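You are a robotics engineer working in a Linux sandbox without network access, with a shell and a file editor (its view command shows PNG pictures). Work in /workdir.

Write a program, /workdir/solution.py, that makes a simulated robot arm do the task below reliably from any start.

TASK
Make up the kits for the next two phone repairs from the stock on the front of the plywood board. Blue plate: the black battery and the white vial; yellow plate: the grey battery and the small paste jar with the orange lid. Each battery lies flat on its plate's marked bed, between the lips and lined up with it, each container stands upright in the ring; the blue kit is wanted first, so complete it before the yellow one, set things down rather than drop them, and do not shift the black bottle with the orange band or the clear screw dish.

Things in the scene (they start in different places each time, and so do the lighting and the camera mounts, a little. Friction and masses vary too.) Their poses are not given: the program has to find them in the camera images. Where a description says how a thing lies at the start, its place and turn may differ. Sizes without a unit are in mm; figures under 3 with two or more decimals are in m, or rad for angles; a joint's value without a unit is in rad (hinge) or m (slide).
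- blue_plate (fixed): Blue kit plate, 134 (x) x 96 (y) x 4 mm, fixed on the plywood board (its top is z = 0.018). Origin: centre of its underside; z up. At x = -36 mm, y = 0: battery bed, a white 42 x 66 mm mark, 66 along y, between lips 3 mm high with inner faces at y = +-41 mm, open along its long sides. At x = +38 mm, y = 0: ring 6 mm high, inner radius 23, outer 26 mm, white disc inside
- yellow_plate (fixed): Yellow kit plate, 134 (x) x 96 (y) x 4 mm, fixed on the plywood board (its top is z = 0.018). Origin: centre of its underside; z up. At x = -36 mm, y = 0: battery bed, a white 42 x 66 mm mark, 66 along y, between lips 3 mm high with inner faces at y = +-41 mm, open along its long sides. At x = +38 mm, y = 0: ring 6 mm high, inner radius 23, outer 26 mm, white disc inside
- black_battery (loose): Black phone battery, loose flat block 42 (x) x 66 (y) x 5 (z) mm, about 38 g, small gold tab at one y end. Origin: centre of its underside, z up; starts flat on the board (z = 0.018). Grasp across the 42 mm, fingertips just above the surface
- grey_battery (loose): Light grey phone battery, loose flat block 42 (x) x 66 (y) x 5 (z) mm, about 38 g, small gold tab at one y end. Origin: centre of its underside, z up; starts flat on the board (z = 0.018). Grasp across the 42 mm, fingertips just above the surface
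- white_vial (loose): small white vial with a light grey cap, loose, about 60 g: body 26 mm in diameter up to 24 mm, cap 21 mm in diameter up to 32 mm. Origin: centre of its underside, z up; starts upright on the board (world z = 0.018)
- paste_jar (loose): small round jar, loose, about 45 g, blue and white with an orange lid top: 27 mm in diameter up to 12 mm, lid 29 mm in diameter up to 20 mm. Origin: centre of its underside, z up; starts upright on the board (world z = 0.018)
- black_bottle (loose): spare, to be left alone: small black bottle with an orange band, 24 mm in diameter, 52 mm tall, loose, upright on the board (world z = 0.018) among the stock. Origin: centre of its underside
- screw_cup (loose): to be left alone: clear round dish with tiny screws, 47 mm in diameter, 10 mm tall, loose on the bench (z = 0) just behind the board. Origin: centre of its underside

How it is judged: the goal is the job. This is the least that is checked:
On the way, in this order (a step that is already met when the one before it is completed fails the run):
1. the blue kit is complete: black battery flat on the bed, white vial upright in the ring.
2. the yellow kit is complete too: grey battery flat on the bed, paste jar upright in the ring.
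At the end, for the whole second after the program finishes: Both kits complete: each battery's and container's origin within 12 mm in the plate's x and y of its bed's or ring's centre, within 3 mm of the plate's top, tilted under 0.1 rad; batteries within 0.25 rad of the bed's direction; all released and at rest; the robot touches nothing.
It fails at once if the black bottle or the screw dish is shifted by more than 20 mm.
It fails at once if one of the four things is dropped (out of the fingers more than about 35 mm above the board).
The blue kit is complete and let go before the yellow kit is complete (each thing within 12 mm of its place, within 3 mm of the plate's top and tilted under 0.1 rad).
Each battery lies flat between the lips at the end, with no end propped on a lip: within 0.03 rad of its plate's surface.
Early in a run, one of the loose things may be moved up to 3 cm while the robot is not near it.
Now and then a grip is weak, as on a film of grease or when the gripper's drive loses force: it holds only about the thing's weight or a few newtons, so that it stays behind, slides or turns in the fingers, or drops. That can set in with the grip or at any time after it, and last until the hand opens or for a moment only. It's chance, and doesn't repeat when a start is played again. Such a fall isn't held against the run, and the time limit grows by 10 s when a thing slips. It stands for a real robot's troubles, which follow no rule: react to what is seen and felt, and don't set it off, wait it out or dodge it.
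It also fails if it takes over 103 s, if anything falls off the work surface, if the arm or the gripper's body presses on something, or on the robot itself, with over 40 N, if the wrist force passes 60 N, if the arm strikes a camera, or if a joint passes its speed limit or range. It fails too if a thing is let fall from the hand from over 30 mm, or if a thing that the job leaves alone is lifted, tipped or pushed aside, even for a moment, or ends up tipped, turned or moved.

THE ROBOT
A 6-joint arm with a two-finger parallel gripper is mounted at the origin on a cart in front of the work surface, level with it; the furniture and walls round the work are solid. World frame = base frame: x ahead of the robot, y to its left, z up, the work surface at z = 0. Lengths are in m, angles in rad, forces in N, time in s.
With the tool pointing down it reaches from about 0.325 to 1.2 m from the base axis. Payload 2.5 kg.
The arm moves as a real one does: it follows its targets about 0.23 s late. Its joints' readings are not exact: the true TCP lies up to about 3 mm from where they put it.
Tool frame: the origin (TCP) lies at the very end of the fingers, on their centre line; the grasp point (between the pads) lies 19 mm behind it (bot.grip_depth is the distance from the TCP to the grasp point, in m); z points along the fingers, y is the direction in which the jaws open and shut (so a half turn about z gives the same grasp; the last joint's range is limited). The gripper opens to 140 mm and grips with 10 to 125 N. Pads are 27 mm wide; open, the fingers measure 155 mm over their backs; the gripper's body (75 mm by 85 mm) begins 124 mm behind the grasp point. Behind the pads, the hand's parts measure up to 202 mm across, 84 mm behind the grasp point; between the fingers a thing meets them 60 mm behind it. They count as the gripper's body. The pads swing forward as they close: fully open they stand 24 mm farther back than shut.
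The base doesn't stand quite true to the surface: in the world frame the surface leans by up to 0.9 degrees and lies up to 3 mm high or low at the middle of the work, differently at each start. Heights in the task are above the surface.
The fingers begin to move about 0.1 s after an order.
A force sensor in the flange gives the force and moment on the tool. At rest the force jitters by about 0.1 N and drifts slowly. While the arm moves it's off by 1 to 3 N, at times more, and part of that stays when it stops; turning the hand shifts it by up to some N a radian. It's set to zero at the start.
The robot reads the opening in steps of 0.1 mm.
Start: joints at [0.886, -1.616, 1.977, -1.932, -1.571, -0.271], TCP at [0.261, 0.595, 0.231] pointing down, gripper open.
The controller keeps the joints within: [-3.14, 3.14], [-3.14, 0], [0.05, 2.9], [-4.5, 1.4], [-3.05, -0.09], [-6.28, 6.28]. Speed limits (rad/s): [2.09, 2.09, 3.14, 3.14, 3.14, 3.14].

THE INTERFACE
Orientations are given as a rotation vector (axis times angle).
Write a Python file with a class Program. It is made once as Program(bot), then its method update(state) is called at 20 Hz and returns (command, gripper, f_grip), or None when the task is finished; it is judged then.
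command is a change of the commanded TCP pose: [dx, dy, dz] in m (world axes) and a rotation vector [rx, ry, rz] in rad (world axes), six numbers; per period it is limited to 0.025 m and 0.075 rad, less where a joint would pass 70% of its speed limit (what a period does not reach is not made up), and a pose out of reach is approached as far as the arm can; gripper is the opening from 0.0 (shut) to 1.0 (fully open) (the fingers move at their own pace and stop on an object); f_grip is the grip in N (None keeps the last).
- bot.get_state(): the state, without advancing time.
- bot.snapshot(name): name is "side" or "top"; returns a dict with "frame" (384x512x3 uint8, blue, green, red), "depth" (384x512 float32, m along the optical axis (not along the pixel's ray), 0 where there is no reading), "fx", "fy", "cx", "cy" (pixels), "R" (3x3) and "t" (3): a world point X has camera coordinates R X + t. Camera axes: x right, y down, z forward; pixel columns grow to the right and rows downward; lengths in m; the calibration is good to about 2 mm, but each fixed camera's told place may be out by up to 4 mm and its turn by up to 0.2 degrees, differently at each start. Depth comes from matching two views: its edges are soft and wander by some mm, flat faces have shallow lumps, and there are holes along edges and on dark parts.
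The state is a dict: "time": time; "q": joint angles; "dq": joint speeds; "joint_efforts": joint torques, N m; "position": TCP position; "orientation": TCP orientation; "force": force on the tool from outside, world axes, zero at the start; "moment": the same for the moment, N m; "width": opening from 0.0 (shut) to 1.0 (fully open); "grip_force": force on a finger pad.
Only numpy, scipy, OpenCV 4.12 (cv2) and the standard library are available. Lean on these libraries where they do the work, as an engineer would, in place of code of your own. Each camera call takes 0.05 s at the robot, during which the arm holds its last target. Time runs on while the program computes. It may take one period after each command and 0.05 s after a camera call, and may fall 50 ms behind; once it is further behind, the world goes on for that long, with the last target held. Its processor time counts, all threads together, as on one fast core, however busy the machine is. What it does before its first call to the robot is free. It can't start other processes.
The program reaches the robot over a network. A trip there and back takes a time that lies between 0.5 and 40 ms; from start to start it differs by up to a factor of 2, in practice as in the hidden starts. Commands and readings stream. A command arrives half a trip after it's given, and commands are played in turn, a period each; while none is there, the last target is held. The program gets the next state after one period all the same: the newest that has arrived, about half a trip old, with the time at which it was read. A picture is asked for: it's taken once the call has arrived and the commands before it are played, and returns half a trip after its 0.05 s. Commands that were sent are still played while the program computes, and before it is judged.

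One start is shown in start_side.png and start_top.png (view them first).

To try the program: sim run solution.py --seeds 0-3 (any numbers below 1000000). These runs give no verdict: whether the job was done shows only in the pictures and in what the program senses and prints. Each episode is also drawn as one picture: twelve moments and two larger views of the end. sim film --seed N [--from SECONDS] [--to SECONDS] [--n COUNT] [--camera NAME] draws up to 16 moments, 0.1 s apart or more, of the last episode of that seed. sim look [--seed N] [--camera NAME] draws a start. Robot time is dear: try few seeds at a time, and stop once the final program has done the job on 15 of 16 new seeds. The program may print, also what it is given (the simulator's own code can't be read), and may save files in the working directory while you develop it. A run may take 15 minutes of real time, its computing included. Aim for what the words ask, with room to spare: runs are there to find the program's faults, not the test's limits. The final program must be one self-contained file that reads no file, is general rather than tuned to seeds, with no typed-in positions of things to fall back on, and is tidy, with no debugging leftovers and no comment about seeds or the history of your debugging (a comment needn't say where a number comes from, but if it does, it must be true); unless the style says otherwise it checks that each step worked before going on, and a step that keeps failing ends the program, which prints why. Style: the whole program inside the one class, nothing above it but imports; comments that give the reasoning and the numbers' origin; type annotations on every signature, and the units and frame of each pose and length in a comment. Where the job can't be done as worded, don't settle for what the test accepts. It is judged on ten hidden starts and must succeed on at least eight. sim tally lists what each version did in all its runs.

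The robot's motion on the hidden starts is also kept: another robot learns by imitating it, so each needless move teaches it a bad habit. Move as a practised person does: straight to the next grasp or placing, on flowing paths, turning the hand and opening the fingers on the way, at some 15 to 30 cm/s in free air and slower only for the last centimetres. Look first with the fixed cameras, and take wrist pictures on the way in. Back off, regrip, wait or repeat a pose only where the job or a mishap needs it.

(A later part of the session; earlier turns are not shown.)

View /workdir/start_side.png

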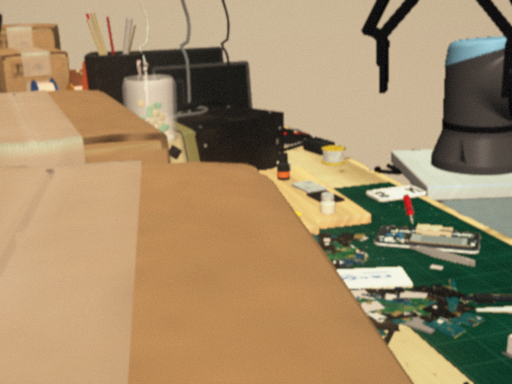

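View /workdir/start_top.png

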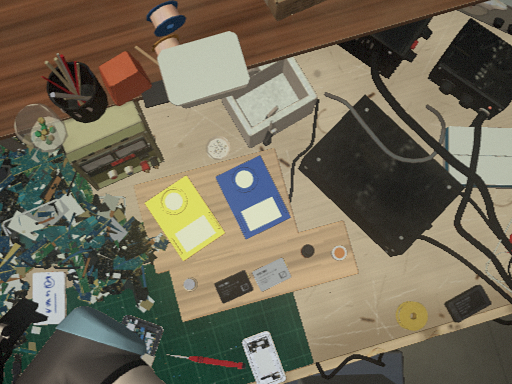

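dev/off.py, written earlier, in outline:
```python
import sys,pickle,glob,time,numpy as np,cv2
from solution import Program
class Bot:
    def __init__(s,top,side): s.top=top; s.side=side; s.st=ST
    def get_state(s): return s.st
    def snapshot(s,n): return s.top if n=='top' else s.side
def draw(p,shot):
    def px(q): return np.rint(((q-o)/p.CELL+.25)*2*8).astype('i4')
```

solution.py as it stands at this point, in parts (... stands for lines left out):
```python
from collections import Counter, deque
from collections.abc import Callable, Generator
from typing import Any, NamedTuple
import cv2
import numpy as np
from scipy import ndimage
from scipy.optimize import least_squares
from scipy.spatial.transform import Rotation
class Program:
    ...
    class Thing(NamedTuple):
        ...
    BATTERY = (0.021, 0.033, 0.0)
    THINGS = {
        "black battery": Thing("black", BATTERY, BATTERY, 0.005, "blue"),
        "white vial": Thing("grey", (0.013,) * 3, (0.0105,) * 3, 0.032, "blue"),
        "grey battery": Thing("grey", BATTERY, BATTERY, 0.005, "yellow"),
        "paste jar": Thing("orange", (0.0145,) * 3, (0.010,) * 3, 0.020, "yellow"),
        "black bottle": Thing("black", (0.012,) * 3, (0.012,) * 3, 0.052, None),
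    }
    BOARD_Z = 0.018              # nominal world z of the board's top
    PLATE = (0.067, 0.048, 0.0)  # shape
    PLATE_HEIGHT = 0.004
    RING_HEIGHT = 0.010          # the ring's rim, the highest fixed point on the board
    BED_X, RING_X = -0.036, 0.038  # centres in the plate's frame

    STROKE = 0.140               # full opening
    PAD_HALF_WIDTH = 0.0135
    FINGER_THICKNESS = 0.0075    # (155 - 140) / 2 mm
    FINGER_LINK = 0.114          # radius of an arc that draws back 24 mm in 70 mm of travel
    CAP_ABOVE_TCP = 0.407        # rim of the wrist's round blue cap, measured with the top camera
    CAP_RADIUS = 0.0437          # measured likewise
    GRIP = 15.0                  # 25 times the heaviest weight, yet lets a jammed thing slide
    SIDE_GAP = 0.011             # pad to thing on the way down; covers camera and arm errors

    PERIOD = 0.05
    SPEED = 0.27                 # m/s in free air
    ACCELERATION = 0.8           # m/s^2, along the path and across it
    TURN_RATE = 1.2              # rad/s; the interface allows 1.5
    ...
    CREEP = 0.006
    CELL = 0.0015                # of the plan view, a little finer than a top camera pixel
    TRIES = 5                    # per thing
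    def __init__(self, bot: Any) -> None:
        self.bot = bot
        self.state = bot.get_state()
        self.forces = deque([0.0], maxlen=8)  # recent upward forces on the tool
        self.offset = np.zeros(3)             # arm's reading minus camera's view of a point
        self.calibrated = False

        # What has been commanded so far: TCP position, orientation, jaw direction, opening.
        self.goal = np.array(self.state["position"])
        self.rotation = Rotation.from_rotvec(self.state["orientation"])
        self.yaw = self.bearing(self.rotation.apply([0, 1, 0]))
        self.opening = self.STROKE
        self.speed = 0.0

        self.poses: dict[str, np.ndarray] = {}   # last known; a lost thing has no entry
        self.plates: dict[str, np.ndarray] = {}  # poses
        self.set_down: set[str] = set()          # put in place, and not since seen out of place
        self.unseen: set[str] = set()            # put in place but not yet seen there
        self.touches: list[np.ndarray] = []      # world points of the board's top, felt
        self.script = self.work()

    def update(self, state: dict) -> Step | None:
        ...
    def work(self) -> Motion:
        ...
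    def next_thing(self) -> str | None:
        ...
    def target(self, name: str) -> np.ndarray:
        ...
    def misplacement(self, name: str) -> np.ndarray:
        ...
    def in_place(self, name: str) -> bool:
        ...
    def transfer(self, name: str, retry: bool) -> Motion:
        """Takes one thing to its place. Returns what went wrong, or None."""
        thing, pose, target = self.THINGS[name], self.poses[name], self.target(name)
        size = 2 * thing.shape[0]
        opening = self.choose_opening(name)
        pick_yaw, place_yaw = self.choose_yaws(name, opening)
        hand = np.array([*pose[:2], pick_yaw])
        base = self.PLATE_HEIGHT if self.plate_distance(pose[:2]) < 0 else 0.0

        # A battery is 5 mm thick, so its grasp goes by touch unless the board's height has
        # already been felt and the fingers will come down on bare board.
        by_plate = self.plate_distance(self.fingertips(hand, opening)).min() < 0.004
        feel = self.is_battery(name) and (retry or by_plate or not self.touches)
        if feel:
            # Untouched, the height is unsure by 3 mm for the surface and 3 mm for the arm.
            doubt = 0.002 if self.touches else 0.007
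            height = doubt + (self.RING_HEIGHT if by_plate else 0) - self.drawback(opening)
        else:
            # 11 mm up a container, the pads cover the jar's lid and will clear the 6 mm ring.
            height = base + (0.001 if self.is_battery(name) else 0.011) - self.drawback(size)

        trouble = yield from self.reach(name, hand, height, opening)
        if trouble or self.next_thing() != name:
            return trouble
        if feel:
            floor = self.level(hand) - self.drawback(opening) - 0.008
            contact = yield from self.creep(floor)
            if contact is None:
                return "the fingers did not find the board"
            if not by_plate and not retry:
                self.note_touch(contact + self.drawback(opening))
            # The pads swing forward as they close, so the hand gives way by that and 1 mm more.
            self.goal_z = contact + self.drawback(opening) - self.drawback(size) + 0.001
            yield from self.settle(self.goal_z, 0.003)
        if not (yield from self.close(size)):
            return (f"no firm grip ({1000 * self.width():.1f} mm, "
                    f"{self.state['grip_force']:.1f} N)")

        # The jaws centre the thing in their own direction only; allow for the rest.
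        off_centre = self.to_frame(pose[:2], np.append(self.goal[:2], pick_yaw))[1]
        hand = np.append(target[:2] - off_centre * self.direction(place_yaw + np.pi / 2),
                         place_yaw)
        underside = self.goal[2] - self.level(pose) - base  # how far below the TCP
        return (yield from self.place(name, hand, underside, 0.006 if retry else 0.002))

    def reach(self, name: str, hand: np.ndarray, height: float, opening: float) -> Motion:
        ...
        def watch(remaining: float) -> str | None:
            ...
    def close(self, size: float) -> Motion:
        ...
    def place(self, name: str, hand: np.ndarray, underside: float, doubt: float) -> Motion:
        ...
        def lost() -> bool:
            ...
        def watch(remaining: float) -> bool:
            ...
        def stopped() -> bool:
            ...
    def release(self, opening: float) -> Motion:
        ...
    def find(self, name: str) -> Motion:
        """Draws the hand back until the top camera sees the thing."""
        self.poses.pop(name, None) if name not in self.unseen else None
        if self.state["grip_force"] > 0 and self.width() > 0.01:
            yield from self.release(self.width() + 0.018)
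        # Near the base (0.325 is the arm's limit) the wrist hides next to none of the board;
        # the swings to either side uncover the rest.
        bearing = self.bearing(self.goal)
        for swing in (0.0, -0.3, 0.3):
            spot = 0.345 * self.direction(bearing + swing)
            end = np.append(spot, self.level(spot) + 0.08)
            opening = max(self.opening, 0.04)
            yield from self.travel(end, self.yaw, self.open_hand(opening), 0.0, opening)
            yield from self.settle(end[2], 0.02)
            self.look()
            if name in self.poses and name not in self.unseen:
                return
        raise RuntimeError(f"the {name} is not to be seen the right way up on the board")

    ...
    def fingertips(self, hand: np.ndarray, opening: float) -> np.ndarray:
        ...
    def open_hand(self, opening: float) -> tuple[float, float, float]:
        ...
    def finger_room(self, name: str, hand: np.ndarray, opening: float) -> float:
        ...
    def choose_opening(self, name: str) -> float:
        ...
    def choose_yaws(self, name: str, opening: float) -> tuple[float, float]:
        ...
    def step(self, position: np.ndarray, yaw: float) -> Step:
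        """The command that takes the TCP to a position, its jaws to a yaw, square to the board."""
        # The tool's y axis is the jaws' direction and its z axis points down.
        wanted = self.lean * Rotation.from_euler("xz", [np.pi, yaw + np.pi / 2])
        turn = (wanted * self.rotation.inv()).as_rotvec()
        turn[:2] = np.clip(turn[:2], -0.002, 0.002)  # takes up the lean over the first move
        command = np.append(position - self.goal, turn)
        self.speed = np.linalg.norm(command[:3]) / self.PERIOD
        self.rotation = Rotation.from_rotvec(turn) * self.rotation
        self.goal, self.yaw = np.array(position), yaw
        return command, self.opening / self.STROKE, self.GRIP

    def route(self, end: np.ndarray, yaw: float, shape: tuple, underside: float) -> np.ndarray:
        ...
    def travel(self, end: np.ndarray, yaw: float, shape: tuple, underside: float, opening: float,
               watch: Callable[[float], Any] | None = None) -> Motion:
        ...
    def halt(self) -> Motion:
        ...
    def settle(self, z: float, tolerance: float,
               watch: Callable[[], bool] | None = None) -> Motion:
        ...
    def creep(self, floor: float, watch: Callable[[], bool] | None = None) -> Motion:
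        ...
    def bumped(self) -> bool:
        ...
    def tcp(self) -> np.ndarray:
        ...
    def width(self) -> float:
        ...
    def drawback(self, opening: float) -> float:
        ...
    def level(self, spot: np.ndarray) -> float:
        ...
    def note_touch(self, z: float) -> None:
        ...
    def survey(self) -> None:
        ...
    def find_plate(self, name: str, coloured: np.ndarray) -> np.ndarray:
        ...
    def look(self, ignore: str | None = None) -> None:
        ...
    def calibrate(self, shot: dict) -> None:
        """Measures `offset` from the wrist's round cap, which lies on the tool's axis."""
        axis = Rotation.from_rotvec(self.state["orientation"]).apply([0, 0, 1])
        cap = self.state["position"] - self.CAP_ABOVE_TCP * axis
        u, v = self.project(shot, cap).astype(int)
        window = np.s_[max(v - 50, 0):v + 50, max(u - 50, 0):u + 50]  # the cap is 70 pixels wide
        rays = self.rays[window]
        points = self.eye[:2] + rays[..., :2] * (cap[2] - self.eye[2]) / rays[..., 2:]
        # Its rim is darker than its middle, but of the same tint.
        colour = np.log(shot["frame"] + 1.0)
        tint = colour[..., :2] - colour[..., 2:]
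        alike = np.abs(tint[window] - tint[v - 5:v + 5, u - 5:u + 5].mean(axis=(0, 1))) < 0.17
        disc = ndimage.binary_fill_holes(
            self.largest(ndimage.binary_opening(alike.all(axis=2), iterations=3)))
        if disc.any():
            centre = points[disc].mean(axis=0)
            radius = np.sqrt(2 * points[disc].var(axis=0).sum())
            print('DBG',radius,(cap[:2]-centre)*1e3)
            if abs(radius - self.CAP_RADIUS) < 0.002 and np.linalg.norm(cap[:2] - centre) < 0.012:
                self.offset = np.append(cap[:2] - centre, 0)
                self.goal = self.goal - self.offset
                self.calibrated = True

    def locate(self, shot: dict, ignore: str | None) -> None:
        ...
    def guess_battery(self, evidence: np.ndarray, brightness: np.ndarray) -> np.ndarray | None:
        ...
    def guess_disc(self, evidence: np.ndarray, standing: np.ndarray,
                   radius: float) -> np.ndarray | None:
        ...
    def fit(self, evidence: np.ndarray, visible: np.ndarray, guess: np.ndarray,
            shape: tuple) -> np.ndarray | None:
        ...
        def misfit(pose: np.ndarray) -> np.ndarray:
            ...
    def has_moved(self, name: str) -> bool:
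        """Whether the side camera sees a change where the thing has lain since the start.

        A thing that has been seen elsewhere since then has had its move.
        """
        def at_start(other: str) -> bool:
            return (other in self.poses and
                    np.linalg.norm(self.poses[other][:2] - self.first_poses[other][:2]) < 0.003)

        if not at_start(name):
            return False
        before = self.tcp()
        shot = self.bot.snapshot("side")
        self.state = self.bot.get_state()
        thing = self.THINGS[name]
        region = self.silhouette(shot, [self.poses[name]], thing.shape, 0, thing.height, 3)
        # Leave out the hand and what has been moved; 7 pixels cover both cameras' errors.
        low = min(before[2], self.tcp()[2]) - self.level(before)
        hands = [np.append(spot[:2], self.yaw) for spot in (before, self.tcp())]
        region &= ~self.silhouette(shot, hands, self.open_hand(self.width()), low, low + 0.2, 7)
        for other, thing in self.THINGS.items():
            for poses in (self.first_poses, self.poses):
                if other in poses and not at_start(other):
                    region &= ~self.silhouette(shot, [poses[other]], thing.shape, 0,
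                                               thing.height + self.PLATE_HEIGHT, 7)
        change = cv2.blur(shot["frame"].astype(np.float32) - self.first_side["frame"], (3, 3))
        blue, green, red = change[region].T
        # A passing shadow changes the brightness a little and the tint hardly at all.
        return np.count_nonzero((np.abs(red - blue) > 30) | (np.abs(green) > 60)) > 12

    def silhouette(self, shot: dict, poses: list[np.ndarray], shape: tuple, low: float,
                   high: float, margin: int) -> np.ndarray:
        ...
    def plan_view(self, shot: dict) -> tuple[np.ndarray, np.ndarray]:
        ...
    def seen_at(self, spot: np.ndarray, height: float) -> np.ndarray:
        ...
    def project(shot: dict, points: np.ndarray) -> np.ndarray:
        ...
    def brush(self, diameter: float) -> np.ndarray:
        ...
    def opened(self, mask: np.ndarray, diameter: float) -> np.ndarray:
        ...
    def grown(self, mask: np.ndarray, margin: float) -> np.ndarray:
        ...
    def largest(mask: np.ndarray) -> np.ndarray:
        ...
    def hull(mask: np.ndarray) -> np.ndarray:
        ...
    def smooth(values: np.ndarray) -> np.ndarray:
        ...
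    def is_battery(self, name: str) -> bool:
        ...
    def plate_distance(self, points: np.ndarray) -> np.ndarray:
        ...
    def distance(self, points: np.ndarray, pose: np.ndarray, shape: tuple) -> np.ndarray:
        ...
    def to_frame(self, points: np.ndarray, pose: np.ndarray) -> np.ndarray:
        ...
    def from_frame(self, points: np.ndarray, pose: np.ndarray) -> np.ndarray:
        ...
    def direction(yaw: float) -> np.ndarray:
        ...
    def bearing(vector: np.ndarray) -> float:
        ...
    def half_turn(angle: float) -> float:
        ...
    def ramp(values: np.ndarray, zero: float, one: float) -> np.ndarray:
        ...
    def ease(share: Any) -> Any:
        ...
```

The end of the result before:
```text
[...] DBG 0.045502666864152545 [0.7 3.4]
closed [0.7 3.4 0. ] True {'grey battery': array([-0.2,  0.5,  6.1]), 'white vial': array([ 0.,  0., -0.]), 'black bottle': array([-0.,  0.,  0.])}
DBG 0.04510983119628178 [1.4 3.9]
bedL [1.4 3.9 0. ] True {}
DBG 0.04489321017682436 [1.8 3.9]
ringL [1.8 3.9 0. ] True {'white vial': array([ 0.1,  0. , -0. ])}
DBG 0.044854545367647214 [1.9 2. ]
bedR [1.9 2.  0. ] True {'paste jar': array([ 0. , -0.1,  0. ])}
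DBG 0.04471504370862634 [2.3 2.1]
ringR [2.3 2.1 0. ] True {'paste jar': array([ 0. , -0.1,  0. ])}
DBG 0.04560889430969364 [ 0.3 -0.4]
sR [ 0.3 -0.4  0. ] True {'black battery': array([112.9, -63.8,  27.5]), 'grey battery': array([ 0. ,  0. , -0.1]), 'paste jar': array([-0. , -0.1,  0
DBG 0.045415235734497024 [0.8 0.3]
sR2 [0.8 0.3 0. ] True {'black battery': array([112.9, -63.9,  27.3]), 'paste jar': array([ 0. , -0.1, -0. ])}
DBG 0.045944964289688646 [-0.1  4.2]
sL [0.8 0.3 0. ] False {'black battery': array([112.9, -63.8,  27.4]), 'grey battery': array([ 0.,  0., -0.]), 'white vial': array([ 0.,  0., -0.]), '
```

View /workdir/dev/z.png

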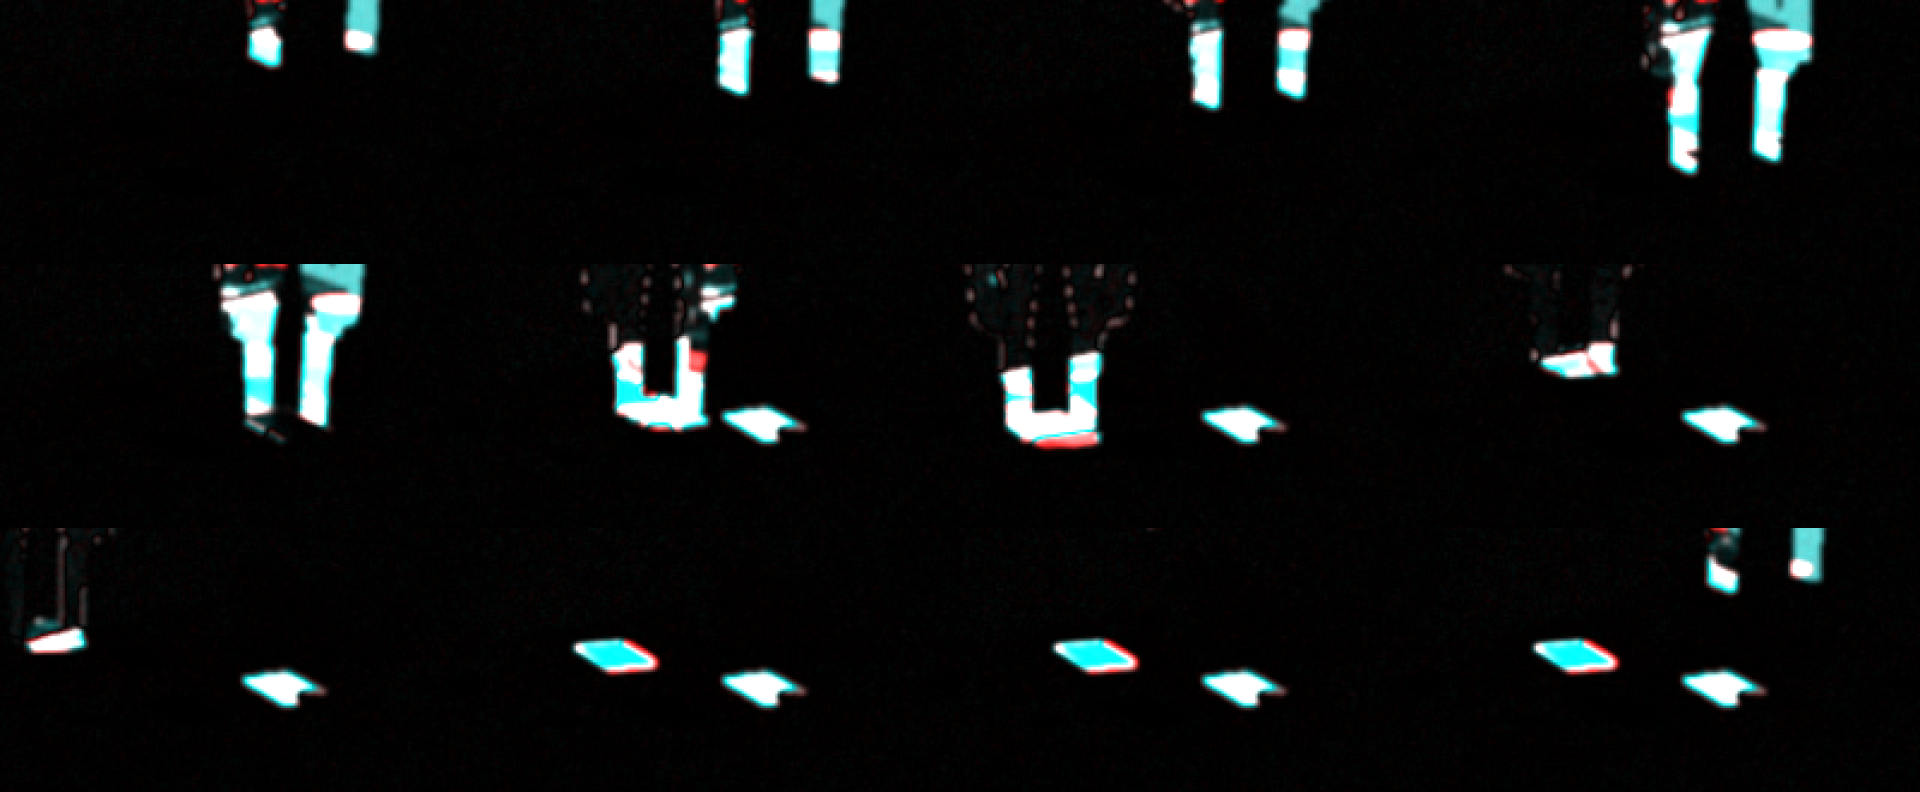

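```bash
cd /workdir; python3 - <<'E'
s=open('solution.py').read()
s=s.replace("            print('DBG',radius,(cap[:2]-centre)*1e3)\n","")
s=s.replace("CAP_ABOVE_TCP = 0.407","CAP_ABOVE_TCP = 0.395").replace("CAP_RADIUS = 0.0437","CAP_RADIUS = 0.0455")
s=s.replace("(np.abs(red - blue) > 30) | (np.abs(green) > 60)","(np.abs(red - blue) > 24) | (np.abs(green) > 45)")
s=s.replace("        self.poses.pop(name, None) if name not in self.unseen else None\n","        if name not in self.unseen:\n            self.poses.pop(name, None)\n")
s=s.replace('''            self.goal_z = contact + self.drawback(opening) - self.drawback(size) + 0.001
            yield from self.settle(self.goal_z, 0.003)
''','''            swing = self.drawback(opening) - self.drawback(size)
            yield from self.settle(contact + swing + 0.001, 0.003)
''')
s=s.replace("        self.speed = 0.0\n","").replace("        self.speed = np.linalg.norm(command[:3]) / self.PERIOD\n","")
open('solution.py','w').write(s)
E
mkdir -p dev/runs; cat > dev/wrap.py <<'E'
import numpy as np, pickle, time
ns={}; exec(open('/workdir/solution.py').read(),ns); Base=ns['Program']
np.set_printoptions(linewidth=200,precision=2,suppress=True)
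class Spy:
    def __init__(s,b): s.b=b; s.pics=[]
    def get_state(s): return s.b.get_state()
    def snapshot(s,n):
        p=s.b.snapshot(n); s.pics.append((n,s.o.state,p)); return p
class Program(Base):
    def __init__(s,bot):
        sp=Spy(bot); sp.o=s; s.log=[]; super().__init__(sp)
    def phase(s):
        g=s.script; n=[]
        while g is not None and hasattr(g,'gi_code'): n.append(g.gi_code.co_name); g=g.gi_yieldfrom
        return '/'.join(n[1:])
    def note_touch(s,z):
        print('  t %.1f touch err %.2f mm'%(s.state['time'],(z-s.level(s.goal))*1e3)); super().note_touch(z)
    def calibrate(s,shot):
        super().calibrate(shot); print('  calib',s.calibrated,s.offset*1e3)
    def close(s,size):
        r=yield from super().close(size)
        print('  t %.1f closed w %.1f gf %.1f Fz %.1f'%(s.state['time'],s.width()*1e3,s.state['grip_force'],s.state['force'][2])); return r
    def update(s,st):
        r=super().update(st)
        s.log.append((s.phase(),st,s.goal+s.offset,s.yaw,s.opening))
        if r is None:
            key=int(abs(s.bot.pics[0][2]['t'][0])*1e6); print('  key',key,'plane',s.seen_plane*1e3,s.plane*1e3)
            pickle.dump((s.log,s.bot.pics),open('/workdir/dev/runs/%d.pkl'%key,'wb'))
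        return r
E
sim run dev/wrap.py --seeds 0-1
```

```text
seed 0: ran (18.82 s, 0.45 s of it while the program computed)
  peaks (forces smoothed over 0.04 s; joint_speed as a share of its limit): {'wrist_N': 25.8, 'joint_speed': 0.42}
  printed:
      calib True [-1.6  -2.32  0.  ]
      t 3.3 touch err 4.24 mm
      t 3.9 closed w 41.0 gf 14.7 Fz -0.8
      t 5.8 touch err 0.33 mm
    6.8 s, white vial: it has been moved
      t 9.6 closed w 24.7 gf 14.5 Fz 4.7
    14.0 s, white vial: not where it was
    Stopped at 17.4 s: the white vial is not to be seen the right way up on the board
      key 236107 plane [-0.82  9.01 18.94] [-0.38  8.36 23.27]
seed 1: ran (23.47 s, 0.34 s of it while the program computed)
  peaks (forces smoothed over 0.04 s; joint_speed as a share of its limit): {'wrist_N': 20.35, 'joint_speed': 0.43}
  printed:
      calib True [ 3.39 -5.32  0.  ]
      t 3.7 touch err 4.13 mm
      t 4.2 closed w 40.9 gf 14.8 Fz -0.9
      t 6.2 touch err 0.37 mm
      t 9.1 closed w 24.7 gf 14.5 Fz 4.7
      t 11.8 touch err 0.91 mm
      t 14.2 closed w 41.0 gf 14.5 Fz 4.7
      t 16.1 touch err 0.61 mm
      t 18.1 closed w 27.1 gf 15.3 Fz 3.8
      t 20.2 touch err 0.42 mm
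    Both kits seen complete at 22.1 s. Off centre, in mm: black battery [1.8 0.1], grey battery [1.3 0.3], paste jar [2. 0.], white vial [-1.1 -1.7]
      key 227166 plane [-13.47  -0.    15.24] [-8.13 -0.01 20.2 ]
seed 0 drawn, picture: /workdir/pics/film_17_0.png
seed 1 drawn, picture: /workdir/pics/film_17_1.png
2 run
```

View /workdir/pics/film_17_0.png

```bash
cd /workdir; cat > dev/show.py <<'E'
import sys; sys.path.insert(0,'dev')
from off import *
import numpy as np
log,pics=pickle.load(open('dev/runs/%s.pkl'%sys.argv[1],'rb'))
ims=[]
for n,st,p in pics:
    im=p['frame'][110:360,100:400] if n=='top' else p['frame'][110:235,220:370]
    im=cv2.resize(im,(600,500)); cv2.putText(im,'%.1f'%st['time'],(5,25),0,.9,(0,0,255),2); ims.append(im)
sheet(ims,'dev/z.png',4,.8)
if len(sys.argv)>2:
    for t,st,p,y,g in log:
        if float(sys.argv[2])<=st['time']<=float(sys.argv[3]): print(t,'%.2f'%st['time'],p*1e3,st['position']*1e3,st['force'],'g %.0f w %.1f gf %.1f'%(g*1e3,st['width']*140,st['grip_force']))
E
python3 dev/show.py 236107 8.6 12.5
```

View /workdir/dev/z.png

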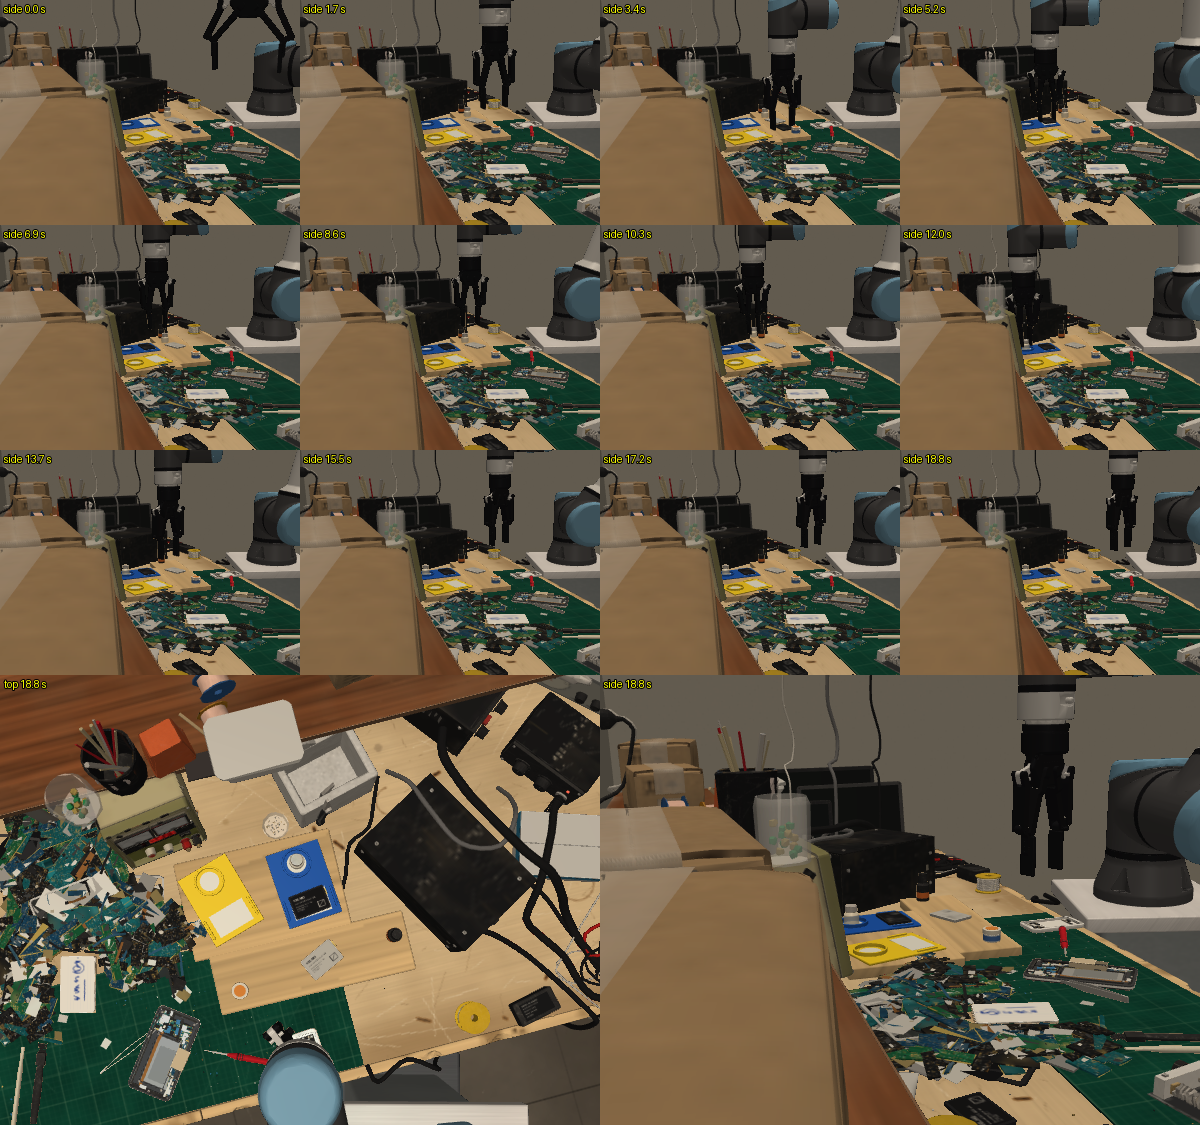

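```text
transfer/reach/travel 8.62 [431.1 141.   46.8] [411.2 135.5  77.3] [-5.8 -2.5 -0.9] g 48 w 48.0 gf 0.0
transfer/reach/travel 8.68 [431.1 141.   40.4] [417.1 137.   72.6] [-5.  -1.4 -0.4] g 48 w 48.0 gf 0.0
transfer/reach/travel 8.72 [431.1 141.   35.9] [421.5 138.2  67.4] [-4.5 -0.7  1.2] g 48 w 48.0 gf 0.0
transfer/reach/travel 8.78 [431.1 141.   33.2] [424.7 139.1  61.7] [-3.7 -0.9  0. ] g 48 w 48.0 gf 0.0
transfer/reach/travel 8.82 [431.1 141.   32.2] [426.8 139.7  55.9] [-5.9 -0.1 -1.7] g 48 w 48.0 gf 0.0
transfer/reach/settle 8.88 [431.1 141.   32.2] [428.3 140.1  50.3] [-6.3 -0.6 -1.5] g 48 w 48.0 gf 0.0
transfer/reach/settle 8.98 [431.1 141.   32.2] [429.8 140.6  41. ] [-6.6 -1.7  0.3] g 48 w 48.0 gf 0.0
transfer/reach/settle 9.03 [431.1 141.   32.2] [430.2 140.8  38.3] [-6.7 -2.1  0.4] g 48 w 48.0 gf 0.0
transfer/reach/settle 9.08 [431.1 141.   32.2] [430.4 140.9  36.3] [-7.5 -1.8 -0. ] g 48 w 48.0 gf 0.0
transfer/reach/settle 9.13 [431.1 141.   32.2] [430.6 140.9  35. ] [-6.5 -1.2 -0.1] g 48 w 48.0 gf 0.0
transfer/reach/settle 9.18 [431.1 141.   32.2] [430.8 141.   34.1] [-6.4 -1.1  0.2] g 48 w 48.0 gf 0.0
transfer/close/close 9.23 [431.1 141.   32.2] [430.9 141.   33.5] [-6.7 -1.   0.1] g 42 w 48.0 gf 0.0
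transfer/close/close 9.28 [431.1 141.   32.2] [430.9 141.   33.1] [-6.3 -1.1  0.7] g 36 w 48.0 gf 0.0
transfer/close/close 9.33 [431.1 141.   32.2] [430.9 141.   32.8] [-6.2 -0.9  0.5] g 30 w 48.0 gf 0.0
transfer/close/close 9.38 [431.1 141.   32.2] [431.  141.   32.6] [-6.  -0.7  0.3] g 24 w 42.3 gf 0.0
transfer/close/close 9.43 [431.1 141.   32.2] [431.  141.   32.5] [-6.2 -1.   0.4] g 18 w 36.4 gf 0.0
transfer/close/close 9.48 [431.1 141.   32.2] [431.  141.1  32.4] [-6.1 -1.   0.3] g 12 w 30.4 gf 0.0
transfer/close/close 9.53 [431.1 141.   32.2] [431.1 141.   32.4] [-8.3 -1.1  6.1] g 6 w 24.8 gf 13.9
transfer/place/travel 9.58 [431.1 141.   33.2] [431.2 141.   32.4] [-7.9 -1.1  4.7] g 0 w 24.7 gf 14.5
transfer/place/travel 9.63 [431.1 141.   36. ] [431.2 141.1  32.4] [-8.1 -1.   5.2] g 0 w 24.7 gf 14.5
transfer/place/travel 9.68 [431.1 141.   40.8] [431.2 141.   32.5] [-6.8 -1.3  2. ] g 0 w 24.7 gf 14.5
transfer/place/travel 9.73 [431.4 141.3  46.3] [431.  141.1  32.7] [-6.1 -1.3 -1.2] g 0 w 24.7 gf 14.6
transfer/place/travel 9.78 [433.  142.5  50.9] [430.9 141.1  33.7] [-6.4 -1.5 -1.5] g 0 w 24.7 gf 14.6
transfer/place/travel 9.83 [436.2 144.9  54.8] [430.9 141.1  35.5] [-5.9 -1.  -1.1] g 0 w 24.7 gf 14.6
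transfer/place/travel 9.88 [441.2 148.6  58. ] [431.  141.2  38.3] [-6.9 -1.8 -1.4] g 0 w 24.7 gf 14.6
transfer/place/travel 9.93 [448.  153.7  60.6] [431.7 141.7  41.6] [-7.6 -1.3 -1.2] g 0 w 24.7 gf 14.6
transfer/place/travel 9.98 [456.6 160.   62.2] [433.  142.6  45.1] [-8.  -1.5 -1.7] g 0 w 24.7 gf 14.6
transfer/place/travel 10.03 [466.7 167.6  62.9] [435.4 144.3  48.7] [-7.5  0.1 -2.5] g 0 w 24.7 gf 14.6
transfer/place/travel 10.08 [477.2 175.5  63. ] [439.  146.9  52. ] [-7.  -0.4 -0.8] g 0 w 24.7 gf 14.6
transfer/place/travel 10.13 [487.8 183.3  63. ] [443.9 150.4  54.9] [-6.  -1.  -2.2] g 0 w 24.7 gf 14.6
transfer/place/travel 10.18 [498.3 191.2  63. ] [450.3 154.9  57.4] [-7.6 -0.8 -0.9] g 0 w 24.7 gf 14.6
transfer/place/travel 10.23 [508.9 199.1  63. ] [457.8 160.3  59.4] [-8.6 -0.6 -0.5] g 0 w 24.7 gf 14.6
transfer/place/travel 10.28 [519.5 206.9  63. ] [466.2 166.3  60.8] [-7.8 -2.4 -1. ] g 0 w 24.7 gf 14.6
transfer/place/travel 10.33 [530.  214.8  63. ] [475.2 172.9  61.9] [-6.3 -1.9 -1.6] g 0 w 24.7 gf 14.6
transfer/place/travel 10.38 [540.2 222.4  62.3] [484.8 179.9  62.6] [-7.4 -1.4 -1.8] g 0 w 24.7 gf 14.6
transfer/place/travel 10.43 [549.  228.9  60.7] [494.7 187.1  63.1] [-6.4 -1.2 -1.1] g 0 w 24.7 gf 14.6
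transfer/place/travel 10.48 [556.  234.1  58.2] [504.7 194.5  63.4] [-6.5 -1.5 -0.3] g 0 w 24.7 gf 14.6
transfer/place/travel 10.53 [561.1 237.9  54.8] [514.9 202.   63.4] [-6.4 -2.3  0.1] g 0 w 24.7 gf 14.6
transfer/place/travel 10.58 [564.3 240.3  50.9] [524.6 209.2  63. ] [-6.9 -1.6  0.4] g 0 w 24.7 gf 14.6
transfer/place/travel 10.63 [565.9 241.5  46.8] [533.6 216.   62. ] [-5.  -3.4 -0.5] g 0 w 24.7 gf 14.6
transfer/place/travel 10.68 [566.3 241.8  44. ] [541.6 222.1  60.2] [-5.5 -1.4  1.2] g 0 w 24.7 gf 14.6
transfer/place/travel 10.73 [566.3 241.8  43. ] [548.3 227.2  57.9] [-6.2 -1.8 -0.5] g 0 w 24.7 gf 14.6
transfer/place/settle 10.78 [566.3 241.8  43. ] [553.5 231.4  55.1] [-7.7 -1.9 -0.4] g 0 w 24.7 gf 14.6
transfer/place/settle 10.83 [566.3 241.8  43. ] [557.4 234.5  52.1] [-7.1 -1.6 -1.1] g 0 w 24.7 gf 14.6
transfer/place/settle 10.88 [566.3 241.8  43. ] [560.1 236.8  49.6] [-7.1 -1.3 -0.6] g 0 w 24.7 gf 14.6
transfer/place/settle 10.93 [566.3 241.8  43. ] [562.  238.4  47.6] [-7.1 -2.  -2.3] g 0 w 24.7 gf 14.6
transfer/place/settle 10.98 [566.3 241.8  43. ] [563.3 239.5  46.2] [-6.6 -1.8 -1.8] g 0 w 24.7 gf 14.6
transfer/place/settle 11.03 [566.3 241.8  43. ] [564.3 240.2  45.1] [-7.  -2.1 -1.5] g 0 w 24.7 gf 14.6
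transfer/place/settle 11.08 [566.3 241.8  43. ] [564.9 240.8  44.4] [-7.5 -2.2 -2. ] g 0 w 24.7 gf 14.6
transfer/place/creep 11.13 [566.3 241.8  42.7] [565.3 241.1  43.9] [-7.8 -2.5 -1.4] g 0 w 24.7 gf 14.6
transfer/place/creep 11.18 [566.3 241.8  42.4] [565.6 241.4  43.6] [-7.9 -2.  -1.9] g 0 w 24.7 gf 14.6
transfer/place/creep 11.23 [566.3 241.8  42.1] [565.9 241.5  43.4] [-8.  -1.8 -1.6] g 0 w 24.7 gf 14.6
transfer/place/creep 11.28 [566.3 241.8  41.8] [566.  241.6  43.2] [-8.3 -2.3 -1.7] g 0 w 24.7 gf 14.6
transfer/place/creep 11.33 [566.3 241.8  41.5] [566.1 241.7  42.9] [-8.5 -2.3 -1.7] g 0 w 24.7 gf 14.6
transfer/place/creep 11.38 [566.3 241.8  41.2] [566.1 241.7  42.7] [-8.5 -2.1 -1.5] g 0 w 24.7 gf 14.6
transfer/place/creep 11.43 [566.3 241.8  40.9] [566.2 241.8  42.4] [-8.1 -1.9 -1.8] g 0 w 24.7 gf 14.6
transfer/place/creep 11.48 [566.3 241.8  40.6] [566.2 241.8  42.2] [-8.2 -1.9 -2. ] g 0 w 24.7 gf 14.6
transfer/place/creep 11.53 [566.3 241.8  40.3] [566.2 241.8  41.9] [-8.2 -2.  -1.2] g 0 w 24.7 gf 14.6
transfer/place/creep 11.58 [566.3 241.8  40. ] [566.2 241.8  41.6] [-7.9 -1.8 -1.5] g 0 w 24.7 gf 14.6
transfer/place/creep 11.63 [566.3 241.8  39.7] [566.2 241.8  41.3] [-8.1 -1.9 -0.8] g 0 w 24.7 gf 14.6
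transfer/place/creep 11.68 [566.3 241.8  39.4] [566.2 241.8  41. ] [-7.7 -1.9 -0.8] g 0 w 24.7 gf 14.6
transfer/place/creep 11.73 [566.3 241.8  39.1] [566.2 241.8  40.7] [-7.2 -2.  -1.1] g 0 w 24.7 gf 14.6
transfer/place/creep 11.78 [566.3 241.8  38.8] [566.2 241.8  40.4] [-7.1 -2.  -1.1] g 0 w 24.7 gf 14.6
transfer/place/creep 11.83 [566.3 241.8  38.5] [566.2 241.8  40.1] [-7.5 -1.9 -1.4] g 0 w 24.7 gf 14.6
transfer/place/creep 11.88 [566.3 241.8  38.2] [566.2 241.8  39.8] [-7.3 -2.1 -1.4] g 0 w 24.7 gf 14.6
transfer/place/creep 11.93 [566.3 241.8  37.9] [566.2 241.8  39.5] [-6.5 -1.8 -1.1] g 0 w 24.7 gf 14.6
transfer/place/creep 11.98 [566.3 241.8  37.6] [566.2 241.8  39.2] [-6.7 -1.9 -1.2] g 0 w 24.7 gf 14.6
transfer/place/creep 12.03 [566.3 241.8  37.3] [566.2 241.8  38.9] [-7.  -2.3 -1.6] g 0 w 24.7 gf 14.6
transfer/place/creep 12.08 [566.3 241.8  37. ] [566.2 241.8  38.6] [-6.9 -1.9 -1.2] g 0 w 24.7 gf 14.6
transfer/place/creep 12.13 [566.3 241.8  36.7] [566.2 241.8  38.3] [-7.  -1.9 -1.4] g 0 w 24.7 gf 14.6
transfer/place 12.18 [566.3 241.8  38.3] [566.2 241.8  38. ] [-8.2 -2.   3.2] g 0 w 24.7 gf 15.0
transfer/place/release 12.23 [566.3 241.8  38.3] [566.5 241.8  37.9] [-9.4 -2.   7.9] g 43 w 24.7 gf 15.3
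transfer/place/release 12.28 [566.3 241.8  38.3] [566.6 241.9  37.9] [-9.5 -1.9  7.1] g 43 w 24.7 gf 15.2
transfer/place/release 12.33 [566.3 241.8  38.3] [566.6 241.9  38. ] [-8.  -1.4  3.8] g 43 w 24.7 gf 15.0
transfer/reach/travel 12.38 [566.3 241.8  39.3] [566.4 241.9  38. ] [-7.8 -1.3 -0.2] g 43 w 34.6 gf 0.0
transfer/reach/travel 12.43 [566.3 241.8  42.1] [566.3 241.8  38. ] [-7.7 -1.4 -0.3] g 43 w 42.3 gf 0.0
transfer/reach/travel 12.48 [566.3 241.8  46.8] [566.3 241.8  38.1] [-7.2 -1.4 -0.2] g 43 w 42.6 gf 0.0
```

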